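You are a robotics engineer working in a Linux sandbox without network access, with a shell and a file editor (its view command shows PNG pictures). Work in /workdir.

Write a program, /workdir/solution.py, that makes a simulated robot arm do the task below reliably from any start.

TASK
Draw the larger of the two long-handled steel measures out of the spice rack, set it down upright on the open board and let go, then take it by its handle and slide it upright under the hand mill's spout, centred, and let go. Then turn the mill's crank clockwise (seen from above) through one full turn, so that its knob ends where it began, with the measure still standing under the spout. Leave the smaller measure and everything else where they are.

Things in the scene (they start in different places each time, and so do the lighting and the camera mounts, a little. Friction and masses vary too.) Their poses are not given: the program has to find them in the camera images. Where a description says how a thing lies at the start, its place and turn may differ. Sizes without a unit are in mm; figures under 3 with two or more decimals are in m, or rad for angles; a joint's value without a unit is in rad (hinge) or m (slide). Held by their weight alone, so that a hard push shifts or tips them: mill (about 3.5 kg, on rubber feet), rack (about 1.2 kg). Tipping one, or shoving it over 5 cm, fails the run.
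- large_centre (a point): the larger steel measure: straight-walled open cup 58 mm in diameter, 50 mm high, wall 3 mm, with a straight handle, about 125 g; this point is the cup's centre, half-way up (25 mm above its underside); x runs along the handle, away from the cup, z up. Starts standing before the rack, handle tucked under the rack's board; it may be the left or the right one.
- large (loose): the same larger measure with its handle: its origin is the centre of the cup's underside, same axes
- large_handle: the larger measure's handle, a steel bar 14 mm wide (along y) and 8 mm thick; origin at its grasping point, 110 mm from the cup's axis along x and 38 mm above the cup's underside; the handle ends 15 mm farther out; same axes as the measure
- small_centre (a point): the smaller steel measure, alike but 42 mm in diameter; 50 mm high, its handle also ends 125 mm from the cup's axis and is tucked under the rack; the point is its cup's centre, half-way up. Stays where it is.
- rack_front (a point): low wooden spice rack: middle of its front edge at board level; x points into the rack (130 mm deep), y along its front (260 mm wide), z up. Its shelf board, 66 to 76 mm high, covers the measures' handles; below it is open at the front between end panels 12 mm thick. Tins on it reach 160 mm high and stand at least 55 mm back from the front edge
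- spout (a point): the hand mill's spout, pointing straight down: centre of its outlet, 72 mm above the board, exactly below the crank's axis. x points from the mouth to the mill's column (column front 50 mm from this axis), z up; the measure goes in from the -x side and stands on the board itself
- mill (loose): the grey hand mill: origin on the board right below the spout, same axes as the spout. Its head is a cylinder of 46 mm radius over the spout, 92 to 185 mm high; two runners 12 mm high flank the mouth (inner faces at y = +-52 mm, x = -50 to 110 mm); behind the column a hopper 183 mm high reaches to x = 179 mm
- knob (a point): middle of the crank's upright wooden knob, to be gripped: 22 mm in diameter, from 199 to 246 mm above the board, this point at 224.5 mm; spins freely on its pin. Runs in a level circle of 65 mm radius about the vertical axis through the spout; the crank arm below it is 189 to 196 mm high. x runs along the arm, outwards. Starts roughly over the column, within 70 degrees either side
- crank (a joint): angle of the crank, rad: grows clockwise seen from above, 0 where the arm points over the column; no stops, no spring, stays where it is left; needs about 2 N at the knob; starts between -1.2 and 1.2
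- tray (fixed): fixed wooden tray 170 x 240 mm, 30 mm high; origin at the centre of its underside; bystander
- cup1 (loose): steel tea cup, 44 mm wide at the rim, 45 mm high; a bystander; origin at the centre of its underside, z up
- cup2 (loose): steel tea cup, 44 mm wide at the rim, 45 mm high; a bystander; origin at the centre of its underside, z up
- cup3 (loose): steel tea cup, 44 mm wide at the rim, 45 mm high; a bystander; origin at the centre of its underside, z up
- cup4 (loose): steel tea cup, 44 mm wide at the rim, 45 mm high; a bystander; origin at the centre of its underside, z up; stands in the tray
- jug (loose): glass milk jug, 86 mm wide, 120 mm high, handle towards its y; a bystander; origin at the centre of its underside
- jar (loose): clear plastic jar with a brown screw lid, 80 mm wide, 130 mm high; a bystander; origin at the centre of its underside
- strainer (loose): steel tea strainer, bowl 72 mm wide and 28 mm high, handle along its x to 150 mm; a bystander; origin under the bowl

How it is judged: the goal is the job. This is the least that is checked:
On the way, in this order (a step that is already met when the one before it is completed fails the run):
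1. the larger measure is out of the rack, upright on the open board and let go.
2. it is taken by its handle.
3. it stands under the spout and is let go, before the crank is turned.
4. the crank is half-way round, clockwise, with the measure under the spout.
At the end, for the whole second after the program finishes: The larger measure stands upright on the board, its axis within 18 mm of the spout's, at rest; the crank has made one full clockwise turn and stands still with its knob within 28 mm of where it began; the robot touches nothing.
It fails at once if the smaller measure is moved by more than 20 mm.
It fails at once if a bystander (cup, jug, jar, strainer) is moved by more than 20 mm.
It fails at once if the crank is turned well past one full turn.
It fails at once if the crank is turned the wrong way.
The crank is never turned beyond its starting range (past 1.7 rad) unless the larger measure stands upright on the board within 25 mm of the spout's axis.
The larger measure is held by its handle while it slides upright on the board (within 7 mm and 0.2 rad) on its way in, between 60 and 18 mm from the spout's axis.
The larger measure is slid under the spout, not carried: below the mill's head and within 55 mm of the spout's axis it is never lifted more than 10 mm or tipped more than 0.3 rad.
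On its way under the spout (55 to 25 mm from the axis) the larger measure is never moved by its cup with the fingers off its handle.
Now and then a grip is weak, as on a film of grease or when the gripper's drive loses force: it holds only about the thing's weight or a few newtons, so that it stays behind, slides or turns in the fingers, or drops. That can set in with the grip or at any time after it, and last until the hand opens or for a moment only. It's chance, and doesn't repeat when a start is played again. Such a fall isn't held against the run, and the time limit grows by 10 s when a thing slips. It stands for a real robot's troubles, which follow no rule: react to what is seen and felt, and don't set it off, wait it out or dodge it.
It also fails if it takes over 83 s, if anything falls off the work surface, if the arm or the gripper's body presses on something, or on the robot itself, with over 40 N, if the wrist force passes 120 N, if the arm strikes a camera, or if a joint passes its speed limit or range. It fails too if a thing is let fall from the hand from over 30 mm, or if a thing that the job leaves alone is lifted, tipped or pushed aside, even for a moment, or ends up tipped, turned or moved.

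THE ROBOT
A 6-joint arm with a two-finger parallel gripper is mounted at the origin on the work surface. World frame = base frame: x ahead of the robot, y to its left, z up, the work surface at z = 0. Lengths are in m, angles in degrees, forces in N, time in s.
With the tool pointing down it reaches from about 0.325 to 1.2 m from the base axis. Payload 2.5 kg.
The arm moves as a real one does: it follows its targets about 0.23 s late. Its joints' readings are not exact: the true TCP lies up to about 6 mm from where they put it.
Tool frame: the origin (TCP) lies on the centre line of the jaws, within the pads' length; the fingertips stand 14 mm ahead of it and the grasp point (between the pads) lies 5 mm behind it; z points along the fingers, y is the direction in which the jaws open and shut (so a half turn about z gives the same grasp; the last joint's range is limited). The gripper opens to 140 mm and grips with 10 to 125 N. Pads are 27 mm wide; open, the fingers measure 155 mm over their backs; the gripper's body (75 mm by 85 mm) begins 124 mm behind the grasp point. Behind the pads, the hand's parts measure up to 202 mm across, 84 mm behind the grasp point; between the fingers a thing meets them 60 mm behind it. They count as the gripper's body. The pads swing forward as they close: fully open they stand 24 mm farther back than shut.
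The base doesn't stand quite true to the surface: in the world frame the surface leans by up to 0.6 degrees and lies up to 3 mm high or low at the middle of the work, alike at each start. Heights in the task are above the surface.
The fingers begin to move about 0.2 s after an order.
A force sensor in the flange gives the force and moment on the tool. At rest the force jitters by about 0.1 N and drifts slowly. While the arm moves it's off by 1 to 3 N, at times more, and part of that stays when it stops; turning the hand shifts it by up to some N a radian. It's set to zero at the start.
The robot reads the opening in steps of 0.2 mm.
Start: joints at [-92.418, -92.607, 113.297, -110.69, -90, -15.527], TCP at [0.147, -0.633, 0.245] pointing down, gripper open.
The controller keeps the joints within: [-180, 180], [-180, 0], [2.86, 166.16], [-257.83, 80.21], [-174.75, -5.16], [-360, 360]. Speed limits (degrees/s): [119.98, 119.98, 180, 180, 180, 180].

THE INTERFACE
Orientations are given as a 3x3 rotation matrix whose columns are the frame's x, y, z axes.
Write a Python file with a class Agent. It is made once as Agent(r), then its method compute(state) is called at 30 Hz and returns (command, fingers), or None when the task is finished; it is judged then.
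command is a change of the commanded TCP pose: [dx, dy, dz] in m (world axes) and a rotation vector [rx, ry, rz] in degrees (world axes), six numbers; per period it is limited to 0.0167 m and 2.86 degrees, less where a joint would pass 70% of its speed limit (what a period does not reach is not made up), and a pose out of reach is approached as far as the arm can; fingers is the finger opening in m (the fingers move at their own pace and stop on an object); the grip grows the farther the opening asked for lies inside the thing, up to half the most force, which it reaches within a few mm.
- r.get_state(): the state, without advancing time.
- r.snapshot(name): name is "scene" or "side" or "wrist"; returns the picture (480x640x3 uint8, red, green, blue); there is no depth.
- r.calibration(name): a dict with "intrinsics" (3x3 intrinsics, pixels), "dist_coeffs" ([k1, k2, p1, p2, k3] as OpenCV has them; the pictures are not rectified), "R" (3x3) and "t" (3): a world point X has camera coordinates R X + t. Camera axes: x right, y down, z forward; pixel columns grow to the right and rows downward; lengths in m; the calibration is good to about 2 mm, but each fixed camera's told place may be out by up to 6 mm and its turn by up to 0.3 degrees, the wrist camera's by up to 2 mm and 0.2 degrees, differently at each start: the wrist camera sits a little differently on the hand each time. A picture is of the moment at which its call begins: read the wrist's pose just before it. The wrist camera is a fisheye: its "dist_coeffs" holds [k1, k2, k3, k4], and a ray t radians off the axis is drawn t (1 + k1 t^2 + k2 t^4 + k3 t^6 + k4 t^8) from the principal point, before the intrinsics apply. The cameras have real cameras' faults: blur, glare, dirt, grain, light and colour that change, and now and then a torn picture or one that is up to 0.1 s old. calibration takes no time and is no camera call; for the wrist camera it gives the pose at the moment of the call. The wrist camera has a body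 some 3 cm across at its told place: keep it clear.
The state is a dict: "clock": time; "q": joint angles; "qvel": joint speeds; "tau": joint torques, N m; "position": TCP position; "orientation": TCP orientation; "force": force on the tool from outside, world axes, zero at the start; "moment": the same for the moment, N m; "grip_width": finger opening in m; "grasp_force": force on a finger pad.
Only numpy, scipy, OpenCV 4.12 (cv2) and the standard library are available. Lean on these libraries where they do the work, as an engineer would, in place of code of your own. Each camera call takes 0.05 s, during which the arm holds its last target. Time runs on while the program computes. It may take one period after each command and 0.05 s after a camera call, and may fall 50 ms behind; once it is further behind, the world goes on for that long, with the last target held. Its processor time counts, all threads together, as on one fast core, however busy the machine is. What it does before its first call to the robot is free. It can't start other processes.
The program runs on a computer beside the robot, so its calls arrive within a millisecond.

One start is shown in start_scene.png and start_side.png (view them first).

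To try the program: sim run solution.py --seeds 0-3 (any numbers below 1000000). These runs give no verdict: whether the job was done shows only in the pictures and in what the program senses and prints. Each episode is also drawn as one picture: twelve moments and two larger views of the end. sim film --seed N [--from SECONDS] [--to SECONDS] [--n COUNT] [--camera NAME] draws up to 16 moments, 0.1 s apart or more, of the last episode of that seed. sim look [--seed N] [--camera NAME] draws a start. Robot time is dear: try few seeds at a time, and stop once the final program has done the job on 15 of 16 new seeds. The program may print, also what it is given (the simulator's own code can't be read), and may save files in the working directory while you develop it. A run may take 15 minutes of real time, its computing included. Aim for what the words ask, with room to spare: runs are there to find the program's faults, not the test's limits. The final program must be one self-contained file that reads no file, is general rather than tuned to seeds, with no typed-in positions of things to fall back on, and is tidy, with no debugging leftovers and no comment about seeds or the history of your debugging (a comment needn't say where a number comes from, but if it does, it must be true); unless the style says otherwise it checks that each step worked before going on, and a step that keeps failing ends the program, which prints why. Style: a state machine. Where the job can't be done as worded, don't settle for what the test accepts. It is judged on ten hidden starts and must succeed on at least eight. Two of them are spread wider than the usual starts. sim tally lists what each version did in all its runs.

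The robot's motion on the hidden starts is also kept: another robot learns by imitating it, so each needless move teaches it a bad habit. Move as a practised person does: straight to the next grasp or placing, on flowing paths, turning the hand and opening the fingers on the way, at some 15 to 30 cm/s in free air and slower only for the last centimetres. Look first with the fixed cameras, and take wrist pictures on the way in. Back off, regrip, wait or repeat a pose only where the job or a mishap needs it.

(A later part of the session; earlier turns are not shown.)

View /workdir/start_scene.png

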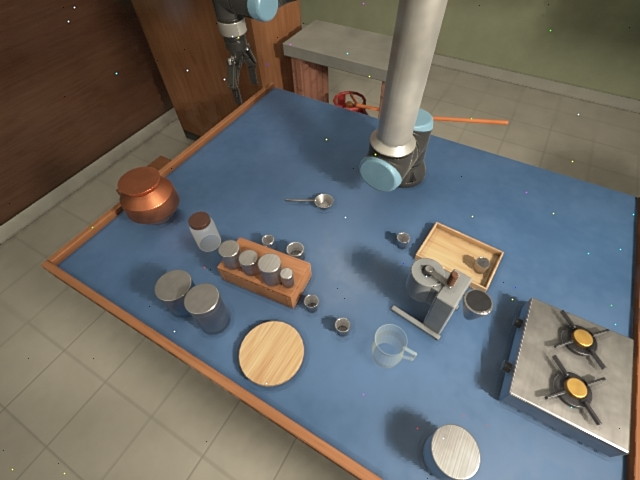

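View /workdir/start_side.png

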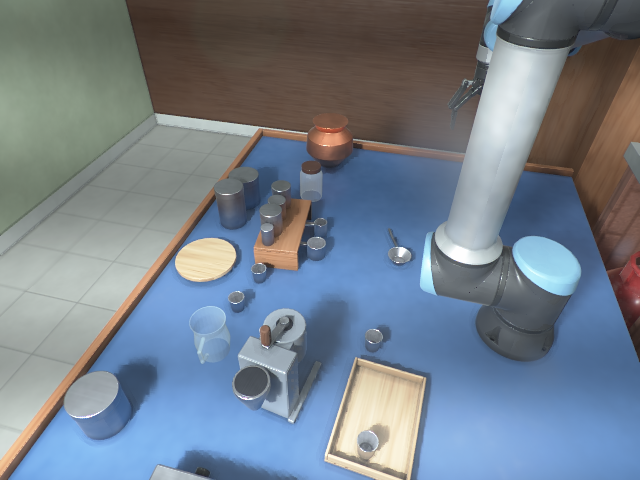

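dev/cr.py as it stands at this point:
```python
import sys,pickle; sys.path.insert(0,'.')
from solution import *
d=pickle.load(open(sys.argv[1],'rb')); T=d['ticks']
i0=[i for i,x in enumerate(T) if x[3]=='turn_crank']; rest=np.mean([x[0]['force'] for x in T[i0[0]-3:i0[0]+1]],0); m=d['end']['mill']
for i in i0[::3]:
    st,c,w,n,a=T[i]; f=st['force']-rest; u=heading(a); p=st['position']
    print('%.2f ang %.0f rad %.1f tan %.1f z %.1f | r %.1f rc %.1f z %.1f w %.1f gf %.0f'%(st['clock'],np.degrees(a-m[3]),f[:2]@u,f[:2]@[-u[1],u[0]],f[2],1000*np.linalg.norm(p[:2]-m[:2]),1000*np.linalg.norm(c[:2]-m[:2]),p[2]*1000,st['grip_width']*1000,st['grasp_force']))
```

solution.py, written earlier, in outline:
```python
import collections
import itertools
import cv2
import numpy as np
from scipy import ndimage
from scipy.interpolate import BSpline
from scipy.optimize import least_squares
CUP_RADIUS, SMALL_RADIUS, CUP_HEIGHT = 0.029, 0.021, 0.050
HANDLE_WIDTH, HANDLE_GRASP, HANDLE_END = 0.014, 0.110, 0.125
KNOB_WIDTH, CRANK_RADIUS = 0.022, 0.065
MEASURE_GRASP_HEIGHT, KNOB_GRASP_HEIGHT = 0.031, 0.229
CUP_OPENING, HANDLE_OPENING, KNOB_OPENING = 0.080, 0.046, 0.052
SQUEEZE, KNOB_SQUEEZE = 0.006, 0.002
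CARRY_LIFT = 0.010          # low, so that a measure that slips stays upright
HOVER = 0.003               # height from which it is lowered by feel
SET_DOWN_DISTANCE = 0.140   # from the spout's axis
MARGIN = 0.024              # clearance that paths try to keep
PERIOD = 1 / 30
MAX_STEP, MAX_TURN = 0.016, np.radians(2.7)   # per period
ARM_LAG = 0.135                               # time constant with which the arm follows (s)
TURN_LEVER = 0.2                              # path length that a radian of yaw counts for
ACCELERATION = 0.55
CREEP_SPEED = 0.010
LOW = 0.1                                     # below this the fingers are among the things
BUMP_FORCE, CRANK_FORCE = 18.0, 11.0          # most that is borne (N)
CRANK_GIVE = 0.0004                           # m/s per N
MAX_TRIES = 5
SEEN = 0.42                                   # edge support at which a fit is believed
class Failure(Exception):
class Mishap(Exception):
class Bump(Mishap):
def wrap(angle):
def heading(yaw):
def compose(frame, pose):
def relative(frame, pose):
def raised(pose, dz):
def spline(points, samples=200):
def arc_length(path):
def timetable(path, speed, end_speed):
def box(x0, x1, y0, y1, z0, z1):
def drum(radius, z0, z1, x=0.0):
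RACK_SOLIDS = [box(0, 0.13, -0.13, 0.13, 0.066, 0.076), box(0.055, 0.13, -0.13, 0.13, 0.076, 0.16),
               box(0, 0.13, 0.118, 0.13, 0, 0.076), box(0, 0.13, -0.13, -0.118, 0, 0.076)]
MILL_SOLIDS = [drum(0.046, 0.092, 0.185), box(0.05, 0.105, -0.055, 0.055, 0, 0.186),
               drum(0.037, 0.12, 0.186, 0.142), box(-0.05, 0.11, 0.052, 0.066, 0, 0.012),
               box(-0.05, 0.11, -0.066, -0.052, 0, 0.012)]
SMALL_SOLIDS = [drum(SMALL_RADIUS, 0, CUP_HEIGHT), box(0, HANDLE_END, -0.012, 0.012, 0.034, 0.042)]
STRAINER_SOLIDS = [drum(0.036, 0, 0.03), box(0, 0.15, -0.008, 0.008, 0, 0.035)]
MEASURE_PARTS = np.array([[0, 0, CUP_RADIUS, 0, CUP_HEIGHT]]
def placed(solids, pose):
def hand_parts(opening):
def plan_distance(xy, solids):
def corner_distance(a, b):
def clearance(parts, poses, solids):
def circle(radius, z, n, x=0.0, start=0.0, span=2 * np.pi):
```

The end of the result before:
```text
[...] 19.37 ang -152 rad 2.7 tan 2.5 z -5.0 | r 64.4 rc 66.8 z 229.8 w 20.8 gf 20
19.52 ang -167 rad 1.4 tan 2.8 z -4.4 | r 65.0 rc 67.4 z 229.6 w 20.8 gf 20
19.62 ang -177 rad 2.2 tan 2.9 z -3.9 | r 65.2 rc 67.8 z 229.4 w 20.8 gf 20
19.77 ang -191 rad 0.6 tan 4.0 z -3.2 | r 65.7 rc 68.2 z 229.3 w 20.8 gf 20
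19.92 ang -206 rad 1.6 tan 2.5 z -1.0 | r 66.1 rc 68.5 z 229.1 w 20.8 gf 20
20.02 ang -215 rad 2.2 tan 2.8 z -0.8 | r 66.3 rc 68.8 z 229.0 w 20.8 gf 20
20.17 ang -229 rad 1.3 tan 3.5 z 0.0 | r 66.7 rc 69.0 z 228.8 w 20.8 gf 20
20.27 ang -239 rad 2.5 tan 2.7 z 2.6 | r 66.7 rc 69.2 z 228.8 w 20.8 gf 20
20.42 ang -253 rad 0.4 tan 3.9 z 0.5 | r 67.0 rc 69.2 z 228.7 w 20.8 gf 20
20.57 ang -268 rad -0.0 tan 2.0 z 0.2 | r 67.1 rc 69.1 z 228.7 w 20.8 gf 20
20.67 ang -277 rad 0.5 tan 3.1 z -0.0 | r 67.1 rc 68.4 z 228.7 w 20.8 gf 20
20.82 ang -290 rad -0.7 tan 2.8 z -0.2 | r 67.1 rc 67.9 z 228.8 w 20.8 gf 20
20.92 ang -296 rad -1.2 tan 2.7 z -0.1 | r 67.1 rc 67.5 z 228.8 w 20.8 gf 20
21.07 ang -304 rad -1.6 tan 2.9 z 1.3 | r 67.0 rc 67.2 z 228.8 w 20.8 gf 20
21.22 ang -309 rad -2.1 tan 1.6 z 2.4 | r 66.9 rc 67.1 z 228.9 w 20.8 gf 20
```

```bash
cd /workdir; python3 dev/cr.py data/r3_0.pkl; python3 dev/an.py data/r3_0.pkl v | awk '$1<5.6 || $1>9'
```

View /workdir/pics/t.png

View /workdir/pics/t2.png

```text
15.96 ang -44 rad 0.2 tan 0.2 z 0.1 | r 60.5 rc 65.1 z 232.1 w 51.9 gf 0
16.06 ang -44 rad 0.4 tan -0.2 z 0.2 | r 60.3 rc 65.1 z 231.9 w 51.9 gf 0
16.16 ang -44 rad 0.3 tan 0.3 z 0.1 | r 60.1 rc 65.1 z 231.8 w 51.9 gf 0
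16.26 ang -44 rad 0.4 tan 0.2 z 0.2 | r 60.0 rc 65.1 z 231.7 w 29.7 gf 0
16.36 ang -44 rad 3.9 tan -0.3 z -0.3 | r 60.3 rc 65.1 z 231.9 w 20.6 gf 19
16.51 ang -48 rad 3.7 tan 0.3 z -0.4 | r 60.3 rc 65.2 z 231.9 w 20.6 gf 19
16.61 ang -48 rad 3.9 tan 2.9 z -0.1 | r 60.4 rc 65.9 z 231.9 w 20.6 gf 19
16.76 ang -54 rad 4.4 tan 3.3 z -0.3 | r 61.0 rc 67.0 z 231.9 w 20.6 gf 19
16.86 ang -62 rad 6.9 tan 3.3 z -0.4 | r 61.7 rc 67.3 z 232.0 w 20.6 gf 19
17.01 ang -77 rad 7.3 tan 3.1 z -0.8 | r 63.5 rc 67.5 z 232.1 w 20.6 gf 19
17.11 ang -87 rad 7.8 tan 4.2 z -0.2 | r 64.8 rc 67.8 z 232.1 w 20.6 gf 19
17.26 ang -101 rad 6.9 tan 3.6 z -1.7 | r 66.8 rc 68.2 z 232.1 w 20.6 gf 19
17.41 ang -116 rad 5.9 tan 2.7 z -2.8 | r 68.7 rc 68.4 z 232.0 w 20.6 gf 19
17.51 ang -125 rad 4.7 tan 3.6 z -3.7 | r 69.7 rc 68.6 z 231.9 w 20.6 gf 19
17.66 ang -139 rad 1.3 tan 3.3 z -2.4 | r 71.2 rc 68.6 z 231.7 w 20.6 gf 19
17.76 ang -148 rad 1.8 tan 2.6 z -3.4 | r 71.9 rc 68.4 z 231.6 w 20.6 gf 19
17.91 ang -161 rad -1.1 tan 3.5 z -3.6 | r 72.7 rc 68.4 z 231.4 w 20.6 gf 19
18.06 ang -174 rad -2.7 tan 2.0 z -4.3 | r 72.8 rc 68.1 z 231.3 w 20.6 gf 19
18.16 ang -183 rad -3.8 tan 2.9 z -5.5 | r 72.8 rc 67.8 z 231.1 w 20.6 gf 19
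18.31 ang -196 rad -6.1 tan 3.8 z -4.8 | r 72.2 rc 67.5 z 231.0 w 20.6 gf 19
18.41 ang -205 rad -6.3 tan 3.3 z -4.3 | r 71.6 rc 67.1 z 230.9 w 20.6 gf 19
18.56 ang -218 rad -6.8 tan 3.0 z -4.2 | r 70.4 rc 66.8 z 230.8 w 20.6 gf 19
18.71 ang -232 rad -7.4 tan 2.8 z -2.9 | r 68.8 rc 66.5 z 230.6 w 20.6 gf 19
18.81 ang -241 rad -7.1 tan 2.7 z -1.7 | r 67.7 rc 66.3 z 230.5 w 20.6 gf 19
18.96 ang -255 rad -5.4 tan 3.7 z 0.1 | r 65.9 rc 66.3 z 230.4 w 20.6 gf 19
19.06 ang -264 rad -3.5 tan 4.0 z 1.9 | r 64.5 rc 66.4 z 230.4 w 20.6 gf 19
19.21 ang -279 rad -3.8 tan 3.7 z 3.5 | r 62.8 rc 66.5 z 230.4 w 20.6 gf 19
19.36 ang -294 rad -4.7 tan 3.9 z 2.1 | r 61.2 rc 66.9 z 230.5 w 20.6 gf 19
19.46 ang -304 rad -4.9 tan 3.7 z 4.4 | r 60.4 rc 67.0 z 230.5 w 20.6 gf 19
19.61 ang -319 rad -6.6 tan 3.0 z 4.7 | r 59.4 rc 67.2 z 230.7 w 20.6 gf 19
19.71 ang -330 rad -7.6 tan 3.7 z 6.4 | r 58.9 rc 67.3 z 230.7 w 20.6 gf 19
19.86 ang -346 rad -8.7 tan 3.8 z 7.6 | r 58.6 rc 67.2 z 230.9 w 20.6 gf 20
20.01 ang -362 rad -7.4 tan 2.3 z 7.8 | r 58.5 rc 67.0 z 231.0 w 20.6 gf 20
20.11 ang -373 rad -6.9 tan 1.3 z 8.4 | r 58.8 rc 66.0 z 231.1 w 20.6 gf 20
20.26 ang -387 rad -3.2 tan 1.7 z 7.0 | r 59.3 rc 65.4 z 231.4 w 20.6 gf 20
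20.36 ang -393 rad -1.4 tan 2.4 z 4.1 | r 59.6 rc 65.2 z 231.6 w 20.6 gf 19
20.51 ang -402 rad 3.1 tan 2.3 z 0.3 | r 60.0 rc 64.8 z 231.8 w 20.6 gf 19
20.66 ang -407 rad 5.9 tan 1.9 z -2.9 | r 60.3 rc 65.0 z 232.0 w 20.6 gf 19
3.66 MEASURE [ 551.1 -286.9    0.     8.6] 0.86 [ -36.3  -13.9 -169.7 -176. ]
3.77 MEASURE [ 549.7 -288.2    0.    10.1] 0.93 [ -21.    -2.8 -146.5 -172.6]
3.89 MEASURE [ 549.4 -285.1    0.     7. ] 1.06 [ -11.8   -1.2 -120.5 -175.9]
4.01 MEASURE [ 548.8 -286.4    0.     6.5] 0.97 [  -5.3    1.   -93.4 -178.1]
4.12 MEASURE [ 549.1 -286.2    0.     6.3] 0.94 [  -2.5    0.3  -71.2 -180. ]
5.09 MEASURE [ 548.8 -286.1    0.     6.3] 0.98 [  0.5  -0.5 -31.4 179.8]
5.38 MEASURE [ 547.1 -285.     0.7    5.9] 0.92 [  0.5  -0.3 -31.4 179.8]
5.59 MEASURE [ 538.6 -279.1    6.3    2.7] 1.02 [  0.5  -0.3 -31.4 179.3]
9.36 MILL [518.8 245.8   2.7  80.3] 0.80 [155.1 -19.7 -28.6 -11.9]
9.41 MILL [518.9 245.5   3.1  79.1] 0.80 [154.8 -20.  -28.1 -13.1]
9.46 MEASURE [504.8  88.    2.9 -88.1] 1.08 [ -2.1   0.2 -28.3 179.7]
11.18 MEASURE [502.4  91.9   2.9 -87.6] 1.19 [120.1  -2.4 -31.1 179.4]
11.39 MEASURE [502.4  92.1   2.9 -87.5] 1.20 [120.1  -2.4 -31.  179.6]
11.54 MEASURE [502.7  96.    3.  -87.6] 1.22 [120.2  -2.4 -31.  179.5]
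11.69 MEASURE [503.6 109.5   2.9 -87.4] 1.20 [120.2  -2.4 -31.  179.7]
11.84 MEASURE [505.3 129.1   2.9 -87.7] 1.10 [119.7  -2.6 -31.  179.4]
11.99 MEASURE [506.9 150.2   2.9 -87.3] 1.15 [119.9  -2.4 -31.  179.7]
12.14 MEASURE [509.  171.3   2.9 -87.2] 1.09 [120.1  -2.3 -31.  179.8]
12.29 MEASURE [511.4 192.    3.  -87.1] 1.04 [120.   -2.1 -31.  179.9]
12.44 MEASURE [514.  211.8   3.  -87.1] 1.01 [119.8  -2.1 -31.  179.9]
13.12 MILL [518.5 245.7   2.2  79.6] 0.43 [120.1  -2.  -31.8 -13.5]
13.18 MILL [518.5 244.8   2.5  80.4] 0.47 [119.2  -1.9 -31.5 -12.6]
13.36 MEASURE [519.9 244.6   2.3 -88.4] 1.01 [119.   -3.3 -31.6 178.7]
14.14 MILL [518.2 246.    3.1  78.4] 0.63 [ 120.5   -0.5 -107.4  -14.6]
14.14 CRANK [518.2 246.    3.1  34.3] 0.89 [ 120.5   -0.5 -107.4  -58.8]
14.36 MILL [518.2 245.9   3.1  75.9] 0.62 [ 1.190e+02 -1.000e-01 -1.628e+02 -1.720e+01]
14.36 CRANK [518.2 245.9   3.1  34.4] 0.99 [ 1.190e+02 -1.000e-01 -1.628e+02 -5.860e+01]
14.57 MILL [518.  245.1   1.6  79. ] 0.44 [ 111.8    1.5 -222.5  -14. ]
14.57 CRANK [518.  245.1   1.6  34.9] 0.85 [ 111.8    1.5 -222.5  -58.1]
14.79 MILL [518.2 246.    7.3  79.5] 0.69 [  89.7    9.7 -267.   -13.5]
14.79 CRANK [518.2 246.    7.3  35.2] 0.87 [  89.7    9.7 -267.   -57.8]
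15.01 MILL [518.6 246.9   8.1  79.3] 0.91 [  40.7   28.3 -286.8  -13.8]
15.01 CRANK [518.6 246.9   8.1  36. ] 0.47 [  40.7   28.3 -286.8  -57. ]
15.22 MILL [516.9 246.8   3.   78.3] 1.01 [  -7.5   47.8 -280.7  -14.7]
15.22 CRANK [516.9 246.8   3.   33.9] 0.77 [  -7.5   47.8 -280.7  -59.2]
15.44 MILL [516.5 246.    1.7  78.1] 1.06 [ -25.2   53.3 -255.2  -14.9]
15.44 CRANK [516.5 246.    1.7  33.9] 0.73 [ -25.2   53.3 -255.2  -59.1]
15.66 MILL [516.4 245.9   1.9  78.1] 0.99 [ -27.8   54.2 -240.   -14.9]
15.66 CRANK [516.4 245.9   1.9  34. ] 0.75 [ -27.8   54.2 -240.   -59. ]
15.88 MILL [516.2 245.7   1.6  78. ] 1.07 [ -28.1   54.1 -231.2  -15. ]
15.88 CRANK [516.2 245.7   1.6  33.8] 0.82 [ -28.1   54.1 -231.2  -59.3]
16.36 HELD_KNOB [ 569.7  282.3    2.9 -267. ] 0.62 [   5.7   -1.7 -229.    -0. ]
16.68 HELD_KNOB [ 571.1  280.6    2.9 -267. ] 0.64 [   5.8   -1.8 -229.     0. ]
16.89 HELD_KNOB [ 577.5  266.7    3.1 -267. ] 0.78 [   6.5   -1.  -229.     0. ]
17.11 HELD_KNOB [ 581.8  243.7    3.1 -267. ] 0.89 [   7.2   -1.6 -229.     0. ]
17.32 HELD_KNOB [ 576.5  219.1    3.1 -267. ] 0.90 [   6.2   -1.3 -229.     0. ]
17.54 HELD_KNOB [ 563.2  198.7    2.9 -267. ] 0.81 [   5.9   -1.1 -229.     0. ]
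17.76 HELD_KNOB [ 543.4  184.7    2.6 -267. ] 0.73 [   5.9   -1.1 -229.     0. ]
17.98 HELD_KNOB [ 519.7  179.2    2.4 -267. ] 0.74 [   6.1   -1.  -229.     0. ]
18.19 HELD_KNOB [ 495.7  182.5    2.1 -267. ] 0.88 [   6.1   -1.  -229.    -0. ]
18.41 HELD_KNOB [ 474.5  194.4    1.9 -267. ] 1.02 [   6.1   -0.9 -229.     0. ]
18.62 HELD_KNOB [ 459.4  213.5    1.7 -267. ] 0.91 [   6.5   -1.1 -229.     0. ]
18.84 HELD_KNOB [ 452.5  236.5    1.5 -267. ] 0.69 [   6.7   -1.6 -229.     0. ]
19.06 HELD_KNOB [ 453.2  260.3    1.4 -267. ] 0.90 [   6.5   -1.1 -229.     0. ]
19.27 HELD_KNOB [ 462.8  281.7    1.4 -267. ] 0.79 [   5.9   -0.9 -229.     0. ]
19.49 HELD_KNOB [ 480.7  301.3    1.5 -267. ] 0.55 [   8.6   -2.4 -229.     0. ]
19.71 HELD_KNOB [ 501.2  307.9    1.7 -267. ] 0.81 [   5.4   -1.  -229.     0. ]
19.93 HELD_KNOB [ 524.6  309.     1.9 -267. ] 0.79 [   5.3   -0.9 -229.     0. ]
20.14 HELD_KNOB [ 546.6  302.     2.3 -267. ] 0.70 [   5.3   -1.  -229.     0. ]
20.36 HELD_KNOB [ 560.4  291.9    2.6 -267. ] 0.89 [   5.4   -0.8 -229.     0. ]
20.57 HELD_KNOB [ 568.9  283.3    2.9 -267. ] 0.58 [   5.5   -1.7 -229.     0. ]
21.02 MILL [516.5 245.7   1.8  78.1] 1.07 [ -26.6   53.8 -230.3  -15. ]
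21.02 CRANK [ 516.5  245.7    1.8 -326.6] 0.74 [ -26.6   53.8 -230.3  -59.6]
21.07 MILL [516.5 245.7   2.   78.1] 1.06 [ -26.5   53.8 -230.1  -14.9]
21.07 CRANK [ 516.5  245.7    2.  -326.5] 0.77 [ -26.5   53.8 -230.1  -59.5]
```

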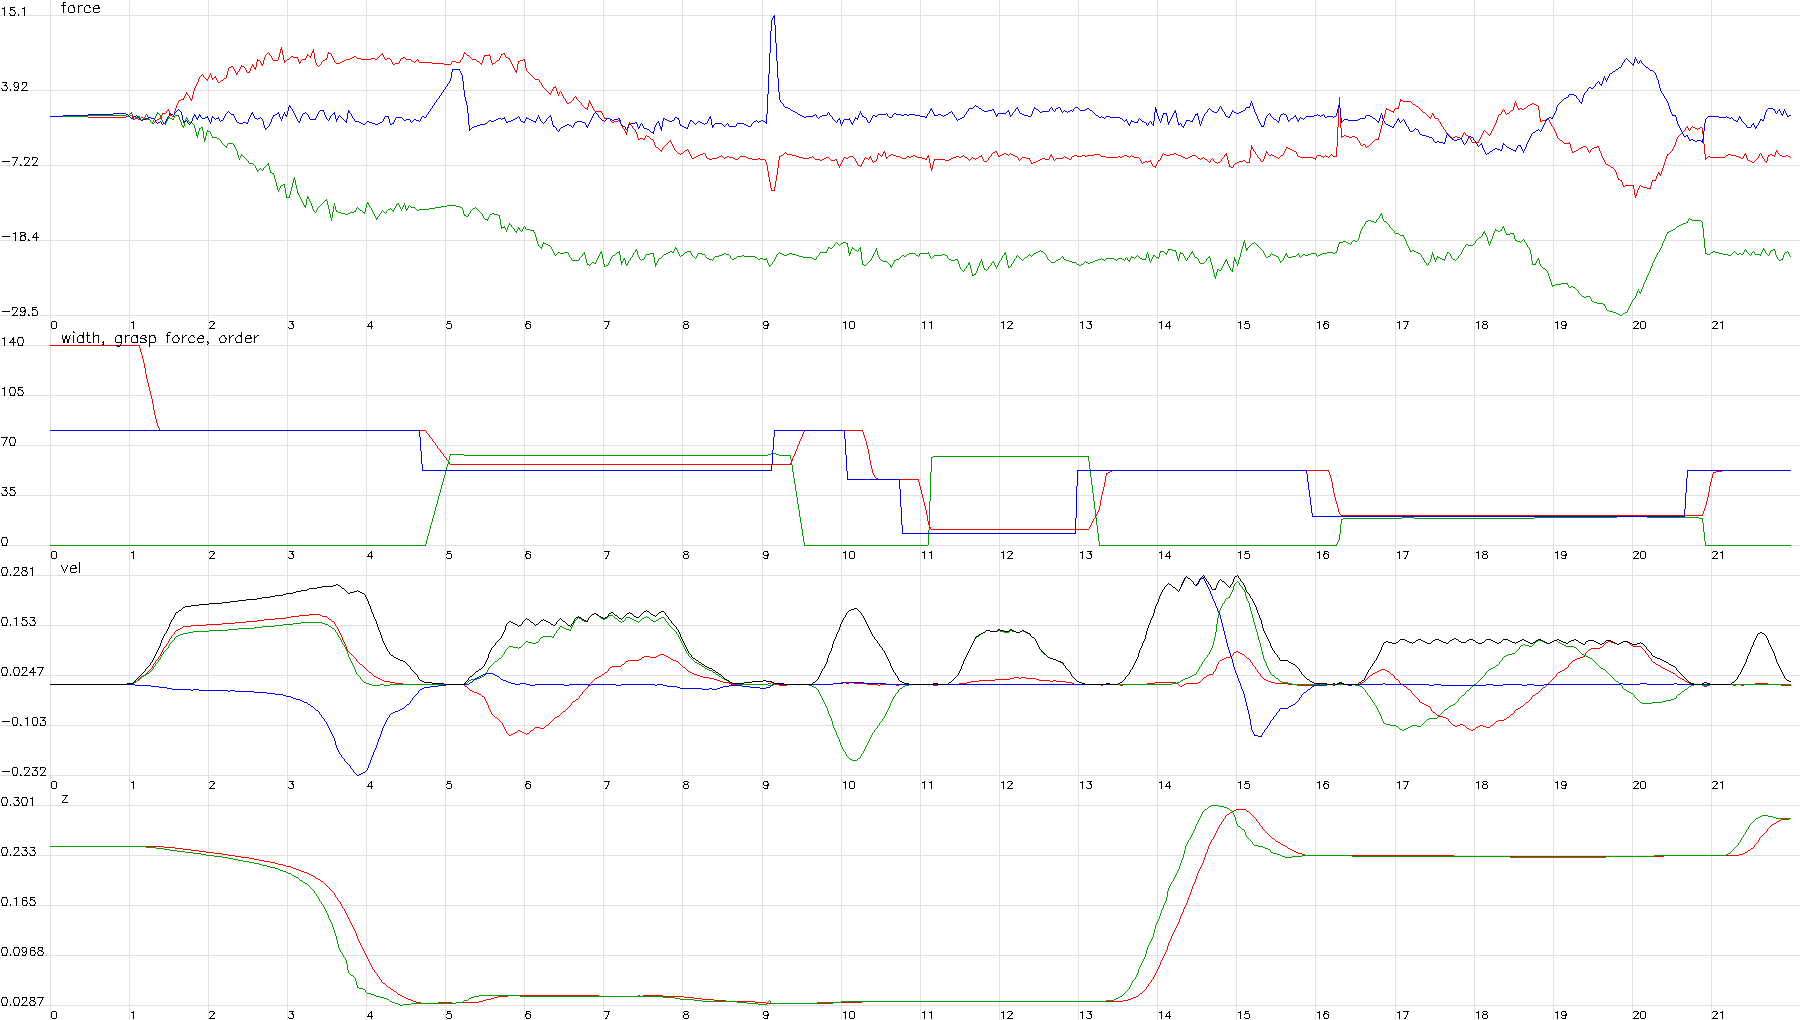

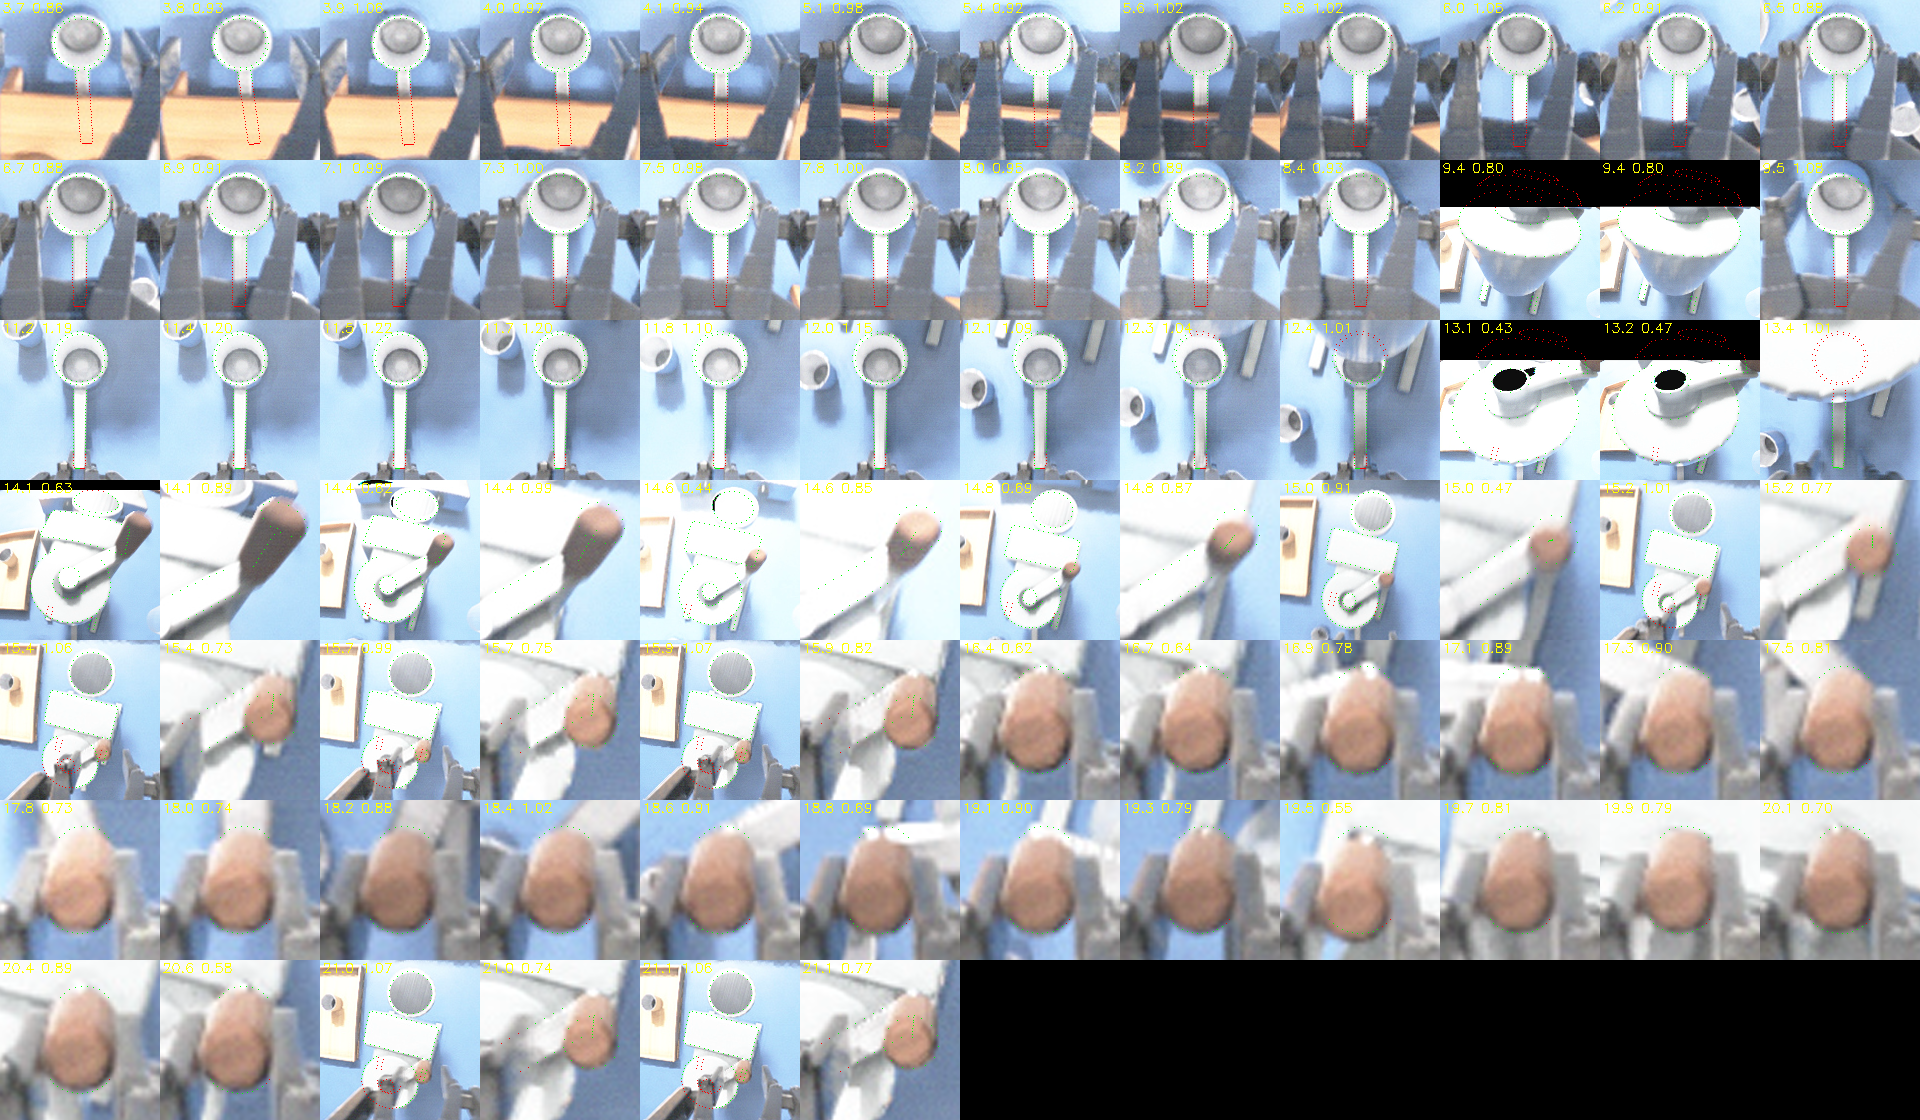

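```bash
cd /workdir; cat > dev/dr.py <<'E'
import sys,pickle; sys.path.insert(0,'.')
from solution import *
for f in sys.argv[1:]:
    d=pickle.load(open(f,'rb')); T=d['ticks']
    C=np.array([x[1] for x in T]); D=np.diff(C,axis=0); q1=np.arctan2(C[:,1],C[:,0])-np.arcsin(.174/np.hypot(C[:,0],C[:,1]))
    d6=np.degrees(np.diff(q1)-D[:,3])
    print(f,'max dq6 %.2f'%abs(d6).max(),'n>4.2',(abs(d6)>4.2).sum(),'dq1 %.2f'%np.degrees(abs(np.diff(q1)).max()),'q6 %.0f'%max(x[0]['q'][5] for x in T))
    print('   ',[(T[i][3][:8],*np.round(1000*(T[i+2][0]['position']-C[i-1,:3]),1).tolist()) for i in range(1,len(T)-3) if T[i][3]!=T[i-1][3] and T[i][3] in('draw_out','slide_in','turn_crank')])
E
python3 dev/dr.py data/r3_* data/r2_6.pkl
```

```text
data/r3_0.pkl max dq6 4.86 n>4.2 5 dq1 2.16 q6 281
    [('draw_out', 0.4, -0.4, 0.5), ('slide_in', -2.0, -6.4, 0.0), ('turn_cra', -1.6, -6.2, 0.3)]
data/r3_11.pkl max dq6 4.26 n>4.2 1 dq1 2.05 q6 287
    [('draw_out', 0.4, -0.4, 0.5), ('slide_in', -0.0, -0.3, -0.0), ('turn_cra', -0.0, 0.3, -0.1)]
data/r3_12.pkl max dq6 4.63 n>4.2 2 dq1 2.12 q6 295
    [('draw_out', 0.4, -0.4, 0.5), ('slide_in', -0.4, -1.8, 0.0), ('turn_cra', -0.2, -1.6, 0.2)]
data/r3_13.pkl max dq6 4.51 n>4.2 4 dq1 1.86 q6 327
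    [('draw_out', 0.5, -0.3, 0.5), ('slide_in', -0.4, -2.2, 0.0), ('turn_cra', 0.0, -2.1, 0.5)]
data/r2_6.pkl max dq6 4.36 n>4.2 1 dq1 1.85 q6 284
    [('draw_out', 0.5, -0.3, 0.5), ('slide_in', -0.0, -0.7, 0.0), ('turn_cra', 0.2, -0.4, 0.2)]
```

```bash
cd /workdir; cat > dev/k.py <<'E'
import sys,pickle; sys.path.insert(0,'.')
from solution import *
from scipy.signal import lfilter
for f in ['data/r1_2.pkl','data/r2_6.pkl','data/r3_0.pkl','data/r3_11.pkl','data/r3_12.pkl','data/r3_13.pkl']:
    d=pickle.load(open(f,'rb')); T=d['ticks']
    t=np.array([x[0]['clock'] for x in T]); C=np.array([x[1][:3] for x in T]); P=np.array([x[0]['position'] for x in T]); F=np.array([x[0]['force'] for x in T])
    tc=t[1:]-1/30; tt=np.arange(0,t[-1],.002); U=C[np.clip(np.searchsorted(tc,tt,'right')-1,0,None)]; y=U-U[0]
    for tau in (.1204,.0673): a=np.exp(-.002/tau); y=lfilter([1-a],[1,-a],y,axis=0)
    M=np.stack([np.interp(t-.0557,tt,y[:,k]) for k in range(3)],1)+U[0]
    I=np.array([i for i,x in enumerate(T) if x[3]=='turn_crank']); rest=F[I[2]:I[8]].mean(0); M+=P[I[7]]-M[I[7]]; I=I[14:]
    a=np.array([T[i][4] for i in I]); u=heading(a).T; Fr=((F[I]-rest)[:,:2]*u).sum(1); c0=P[I,:2]-.065*u; c0=c0.mean(0)
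    rm=1000*np.linalg.norm(M[I,:2]-c0,axis=1); rp=1000*np.linalg.norm(P[I,:2]-c0,axis=1)
    Fz=(F[I]-rest)[:,2]
    k=np.linalg.lstsq(np.c_[Fr,Fz,np.ones(len(I))],rp-rm,rcond=None)[0]; kz=np.linalg.lstsq(np.c_[Fz,Fr,np.ones(len(I))],1000*(P[I,2]-M[I,2]),rcond=None)[0]
    b=np.linalg.lstsq(np.c_[u,np.ones(len(I)),Fr],rm,rcond=None)[0]
    bz=np.linalg.lstsq(np.c_[u,np.ones(len(I)),Fz],1000*M[I,2],rcond=None)[0]
    print(f,'arm compl',k.round(3),kz.round(3),'circle',b.round(2),'plane',bz.round(2),'Fr %.1f %.1f Fz %.1f %.1f'%(Fr.min(),Fr.max(),Fz.min(),Fz.max()))
E
python3 dev/k.py
cat > dev/simc.py <<'E'
import numpy as np,itertools
def run(k,gs,gv,lead,blend,e,w=1.69,seed=0,dr=0.6):
    rng=np.random.default_rng(seed); dt=1/150; N=int(4.3/dt); give=np.zeros(3); rate=np.zeros(3); sh=np.zeros(2); hist=[np.zeros(2)]*9; x1=np.zeros(2); x2=np.zeros(2); Fs=[]; n=0
    ang=lambda t: -w*np.clip(t-.35,0,None)-(np.clip(t,0,.35)**2)*0
    for i in range(N):
        t=i*dt; a=ang(t); u=np.array([np.cos(a),np.sin(a)])
        F=k*(e@u+dr*min(1,t/.7)-x2@u)
        if i%5==0:
            n=.7*n+rng.normal()*.5; Fm=F+n; rate=np.r_[gv*Fm*u,gs*Fm]; give+=rate/30; g=give+lead*rate
            ac=ang(t+.235); sh+=blend*(g[:2]+g[2]*np.array([np.cos(ac),np.sin(ac)])-sh)
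        hist.append(sh.copy()); x1+=(hist[-9]-x1)*dt/.12; x2+=(x1-x2)*dt/.067; Fs.append(F)
    return np.abs(Fs).max()
if __name__=='__main__':
  res=[]
  for gs,gv,lead,blend in itertools.product((0,.15,.4),(0,.25,.5,.8),(0,.2,.4),(.3,1)):
    r=[max(run(k,gs,gv,lead,blend,np.array(e)) for e in ((0,1.5),(0,-1.5),(1,-1))) for k in (3,5,8)]
    res.append((round(np.mean(r),1),gs,gv,lead,blend,np.round(r,1)))
  for r in sorted(res,key=lambda r:r[0])[:14]: print(r)
  print([r for r in res if r[1:5] in ((.4,.25,0,.3),(0,0,0,.3))])
E
python3 dev/simc.py
```

```text
data/r1_2.pkl arm compl [0.015 0.015 0.019] [ 0.038 -0.01   0.029] circle [ 5.00e-02 -1.60e-01  6.51e+01 -3.00e-02] plane [ 6.6000e-01 -1.4000e-01  2.3064e+02 -5.0000e-02] Fr -5.3 5.4 Fz -7.2 5.6
data/r2_6.pkl arm compl [0.081 0.029 0.023] [ 0.084  0.079 -0.214] circle [-0.17 -0.49 64.72 -0.09] plane [ 3.7000e-01 -2.0000e-02  2.2998e+02 -6.0000e-02] Fr -0.8 9.3 Fz -4.1 6.2
data/r3_0.pkl arm compl [0.105 0.013 0.037] [0.034 0.001 0.358] circle [-0.74 -4.02 65.04 -0.14] plane [ 8.6000e-01 -0.0000e+00  2.3085e+02 -7.0000e-02] Fr -9.0 8.1 Fz -5.8 8.7
data/r3_11.pkl arm compl [ 0.067  0.001 -0.017] [0.028 0.013 0.118] circle [-0.45 -0.22 65.13 -0.09] plane [ 6.5000e-01 -7.0000e-02  2.2928e+02 -5.0000e-02] Fr -4.3 5.9 Fz -5.7 6.1
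data/r3_12.pkl arm compl [-0.005 -0.046  0.06 ] [ 0.005 -0.025  0.07 ] circle [-0.85 -0.58 65.05 -0.08] plane [ 6.200e-01 -5.000e-02  2.335e+02 -5.000e-02] Fr -5.1 6.5 Fz -6.0 5.5
data/r3_13.pkl arm compl [ 0.045  0.002 -0.005] [ 0.034 -0.003  0.004] circle [-0.56 -1.06 65.12 -0.12] plane [ 6.9000e-01 -8.0000e-02  2.3279e+02 -5.0000e-02] Fr -8.2 5.9 Fz -6.2 6.3
(np.float64(5.6), 0, 0.8, 0.4, 1, array([3.3, 5.2, 8.4]))
(np.float64(5.6), 0.4, 0.25, 0.4, 1, array([3.3, 5.2, 8.4]))
(np.float64(5.6), 0.4, 0.8, 0.2, 1, array([3.3, 5.2, 8.4]))
(np.float64(5.7), 0, 0.5, 0.4, 1, array([3.6, 5.2, 8.4]))
(np.float64(5.7), 0, 0.8, 0.2, 1, array([3.5, 5.2, 8.4]))
(np.float64(5.7), 0.15, 0.5, 0.2, 1, array([3.6, 5.2, 8.4]))
(np.float64(5.7), 0.15, 0.5, 0.4, 1, array([3.4, 5.2, 8.4]))
(np.float64(5.7), 0.15, 0.8, 0.2, 1, array([3.4, 5.2, 8.4]))
(np.float64(5.7), 0.4, 0, 0.4, 1, array([3.6, 5.2, 8.4]))
(np.float64(5.7), 0.4, 0.25, 0.2, 1, array([3.6, 5.2, 8.4]))
(np.float64(5.7), 0.4, 0.5, 0.2, 1, array([3.4, 5.2, 8.4]))
(np.float64(5.7), 0.4, 0.5, 0.4, 1, array([3.2, 5.2, 8.7]))
(np.float64(5.8), 0, 0.5, 0.2, 1, array([3.8, 5.4, 8.4]))
(np.float64(5.8), 0.15, 0.25, 0.4, 1, array([3.8, 5.2, 8.4]))
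[(np.float64(11.2), 0, 0, 0, 0.3, array([ 6.3, 10.5, 16.8])), (np.float64(6.5), 0.4, 0.25, 0, 0.3, array([4.4, 6.3, 8.7]))]
```

```bash
cd /workdir; cat > dev/simc2.py <<'E'
from simc import *
res=[]
for gs,gv,lead,blend in itertools.product((0,.1,.2,.3),(0,.1,.2,.3),(0,.15,.3),(.3,1)):
    r=[np.mean([run(k,gs,gv,lead,blend,np.array(e),dr=dr) for e,dr in (((0,.8),.4),((0,-.8),.4),((.3,-.6),0))]) for k in (7,11,18)]
    res.append((round(float(np.mean(r)),2),gs,gv,lead,blend,np.round(r,1)))
for r in sorted(res,key=lambda r:r[0])[:12]: print(r)
print([r for r in res if r[1:5] in ((.3,.3,0,.3),(0,0,0,.3))]); print([r for r in sorted(res,key=lambda r:r[0]) if r[4]==.3][:4])
E
cd dev; python3 simc2.py
```

```text
(3.95, 0.3, 0.2, 0.15, 1, array([3. , 3.8, 5.1]))
(4.01, 0.3, 0.3, 0.15, 1, array([2.9, 3.6, 5.5]))
(4.02, 0.2, 0.3, 0.15, 1, array([3. , 3.8, 5.2]))
(4.11, 0.3, 0.1, 0.3, 1, array([3. , 3.8, 5.5]))
(4.15, 0.2, 0.2, 0.3, 1, array([3.1, 3.9, 5.5]))
(4.2, 0.2, 0.2, 0.15, 1, array([3.2, 4.1, 5.3]))
(4.23, 0.3, 0.2, 0.3, 1, array([2.9, 3.7, 6. ]))
(4.26, 0.3, 0.1, 0.15, 1, array([3.2, 4.1, 5.5]))
(4.28, 0.1, 0.3, 0.3, 1, array([3.2, 4. , 5.6]))
(4.31, 0.2, 0.1, 0.3, 1, array([3.3, 4.1, 5.4]))
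(4.36, 0.2, 0.3, 0.3, 1, array([3. , 3.8, 6.3]))
(4.4, 0.1, 0.3, 0.15, 1, array([3.3, 4.2, 5.7]))
[(12.28, 0, 0, 0, 0.3, array([ 7.2, 11.3, 18.4])), (8.55, 0.3, 0.3, 0, 0.3, array([ 3.4,  5. , 17.2]))]
[(4.49, 0.2, 0.3, 0.15, 0.3, array([3.2, 4.2, 6.2])), (4.53, 0.3, 0.2, 0.15, 0.3, array([3.2, 4.2, 6.2])), (4.56, 0.2, 0.2, 0.15, 0.3, array([3.4, 4.4, 5.9])), (4.67, 0.2, 0.2, 0.3, 0.3, array([3.3, 4.3, 6.4]))]
```

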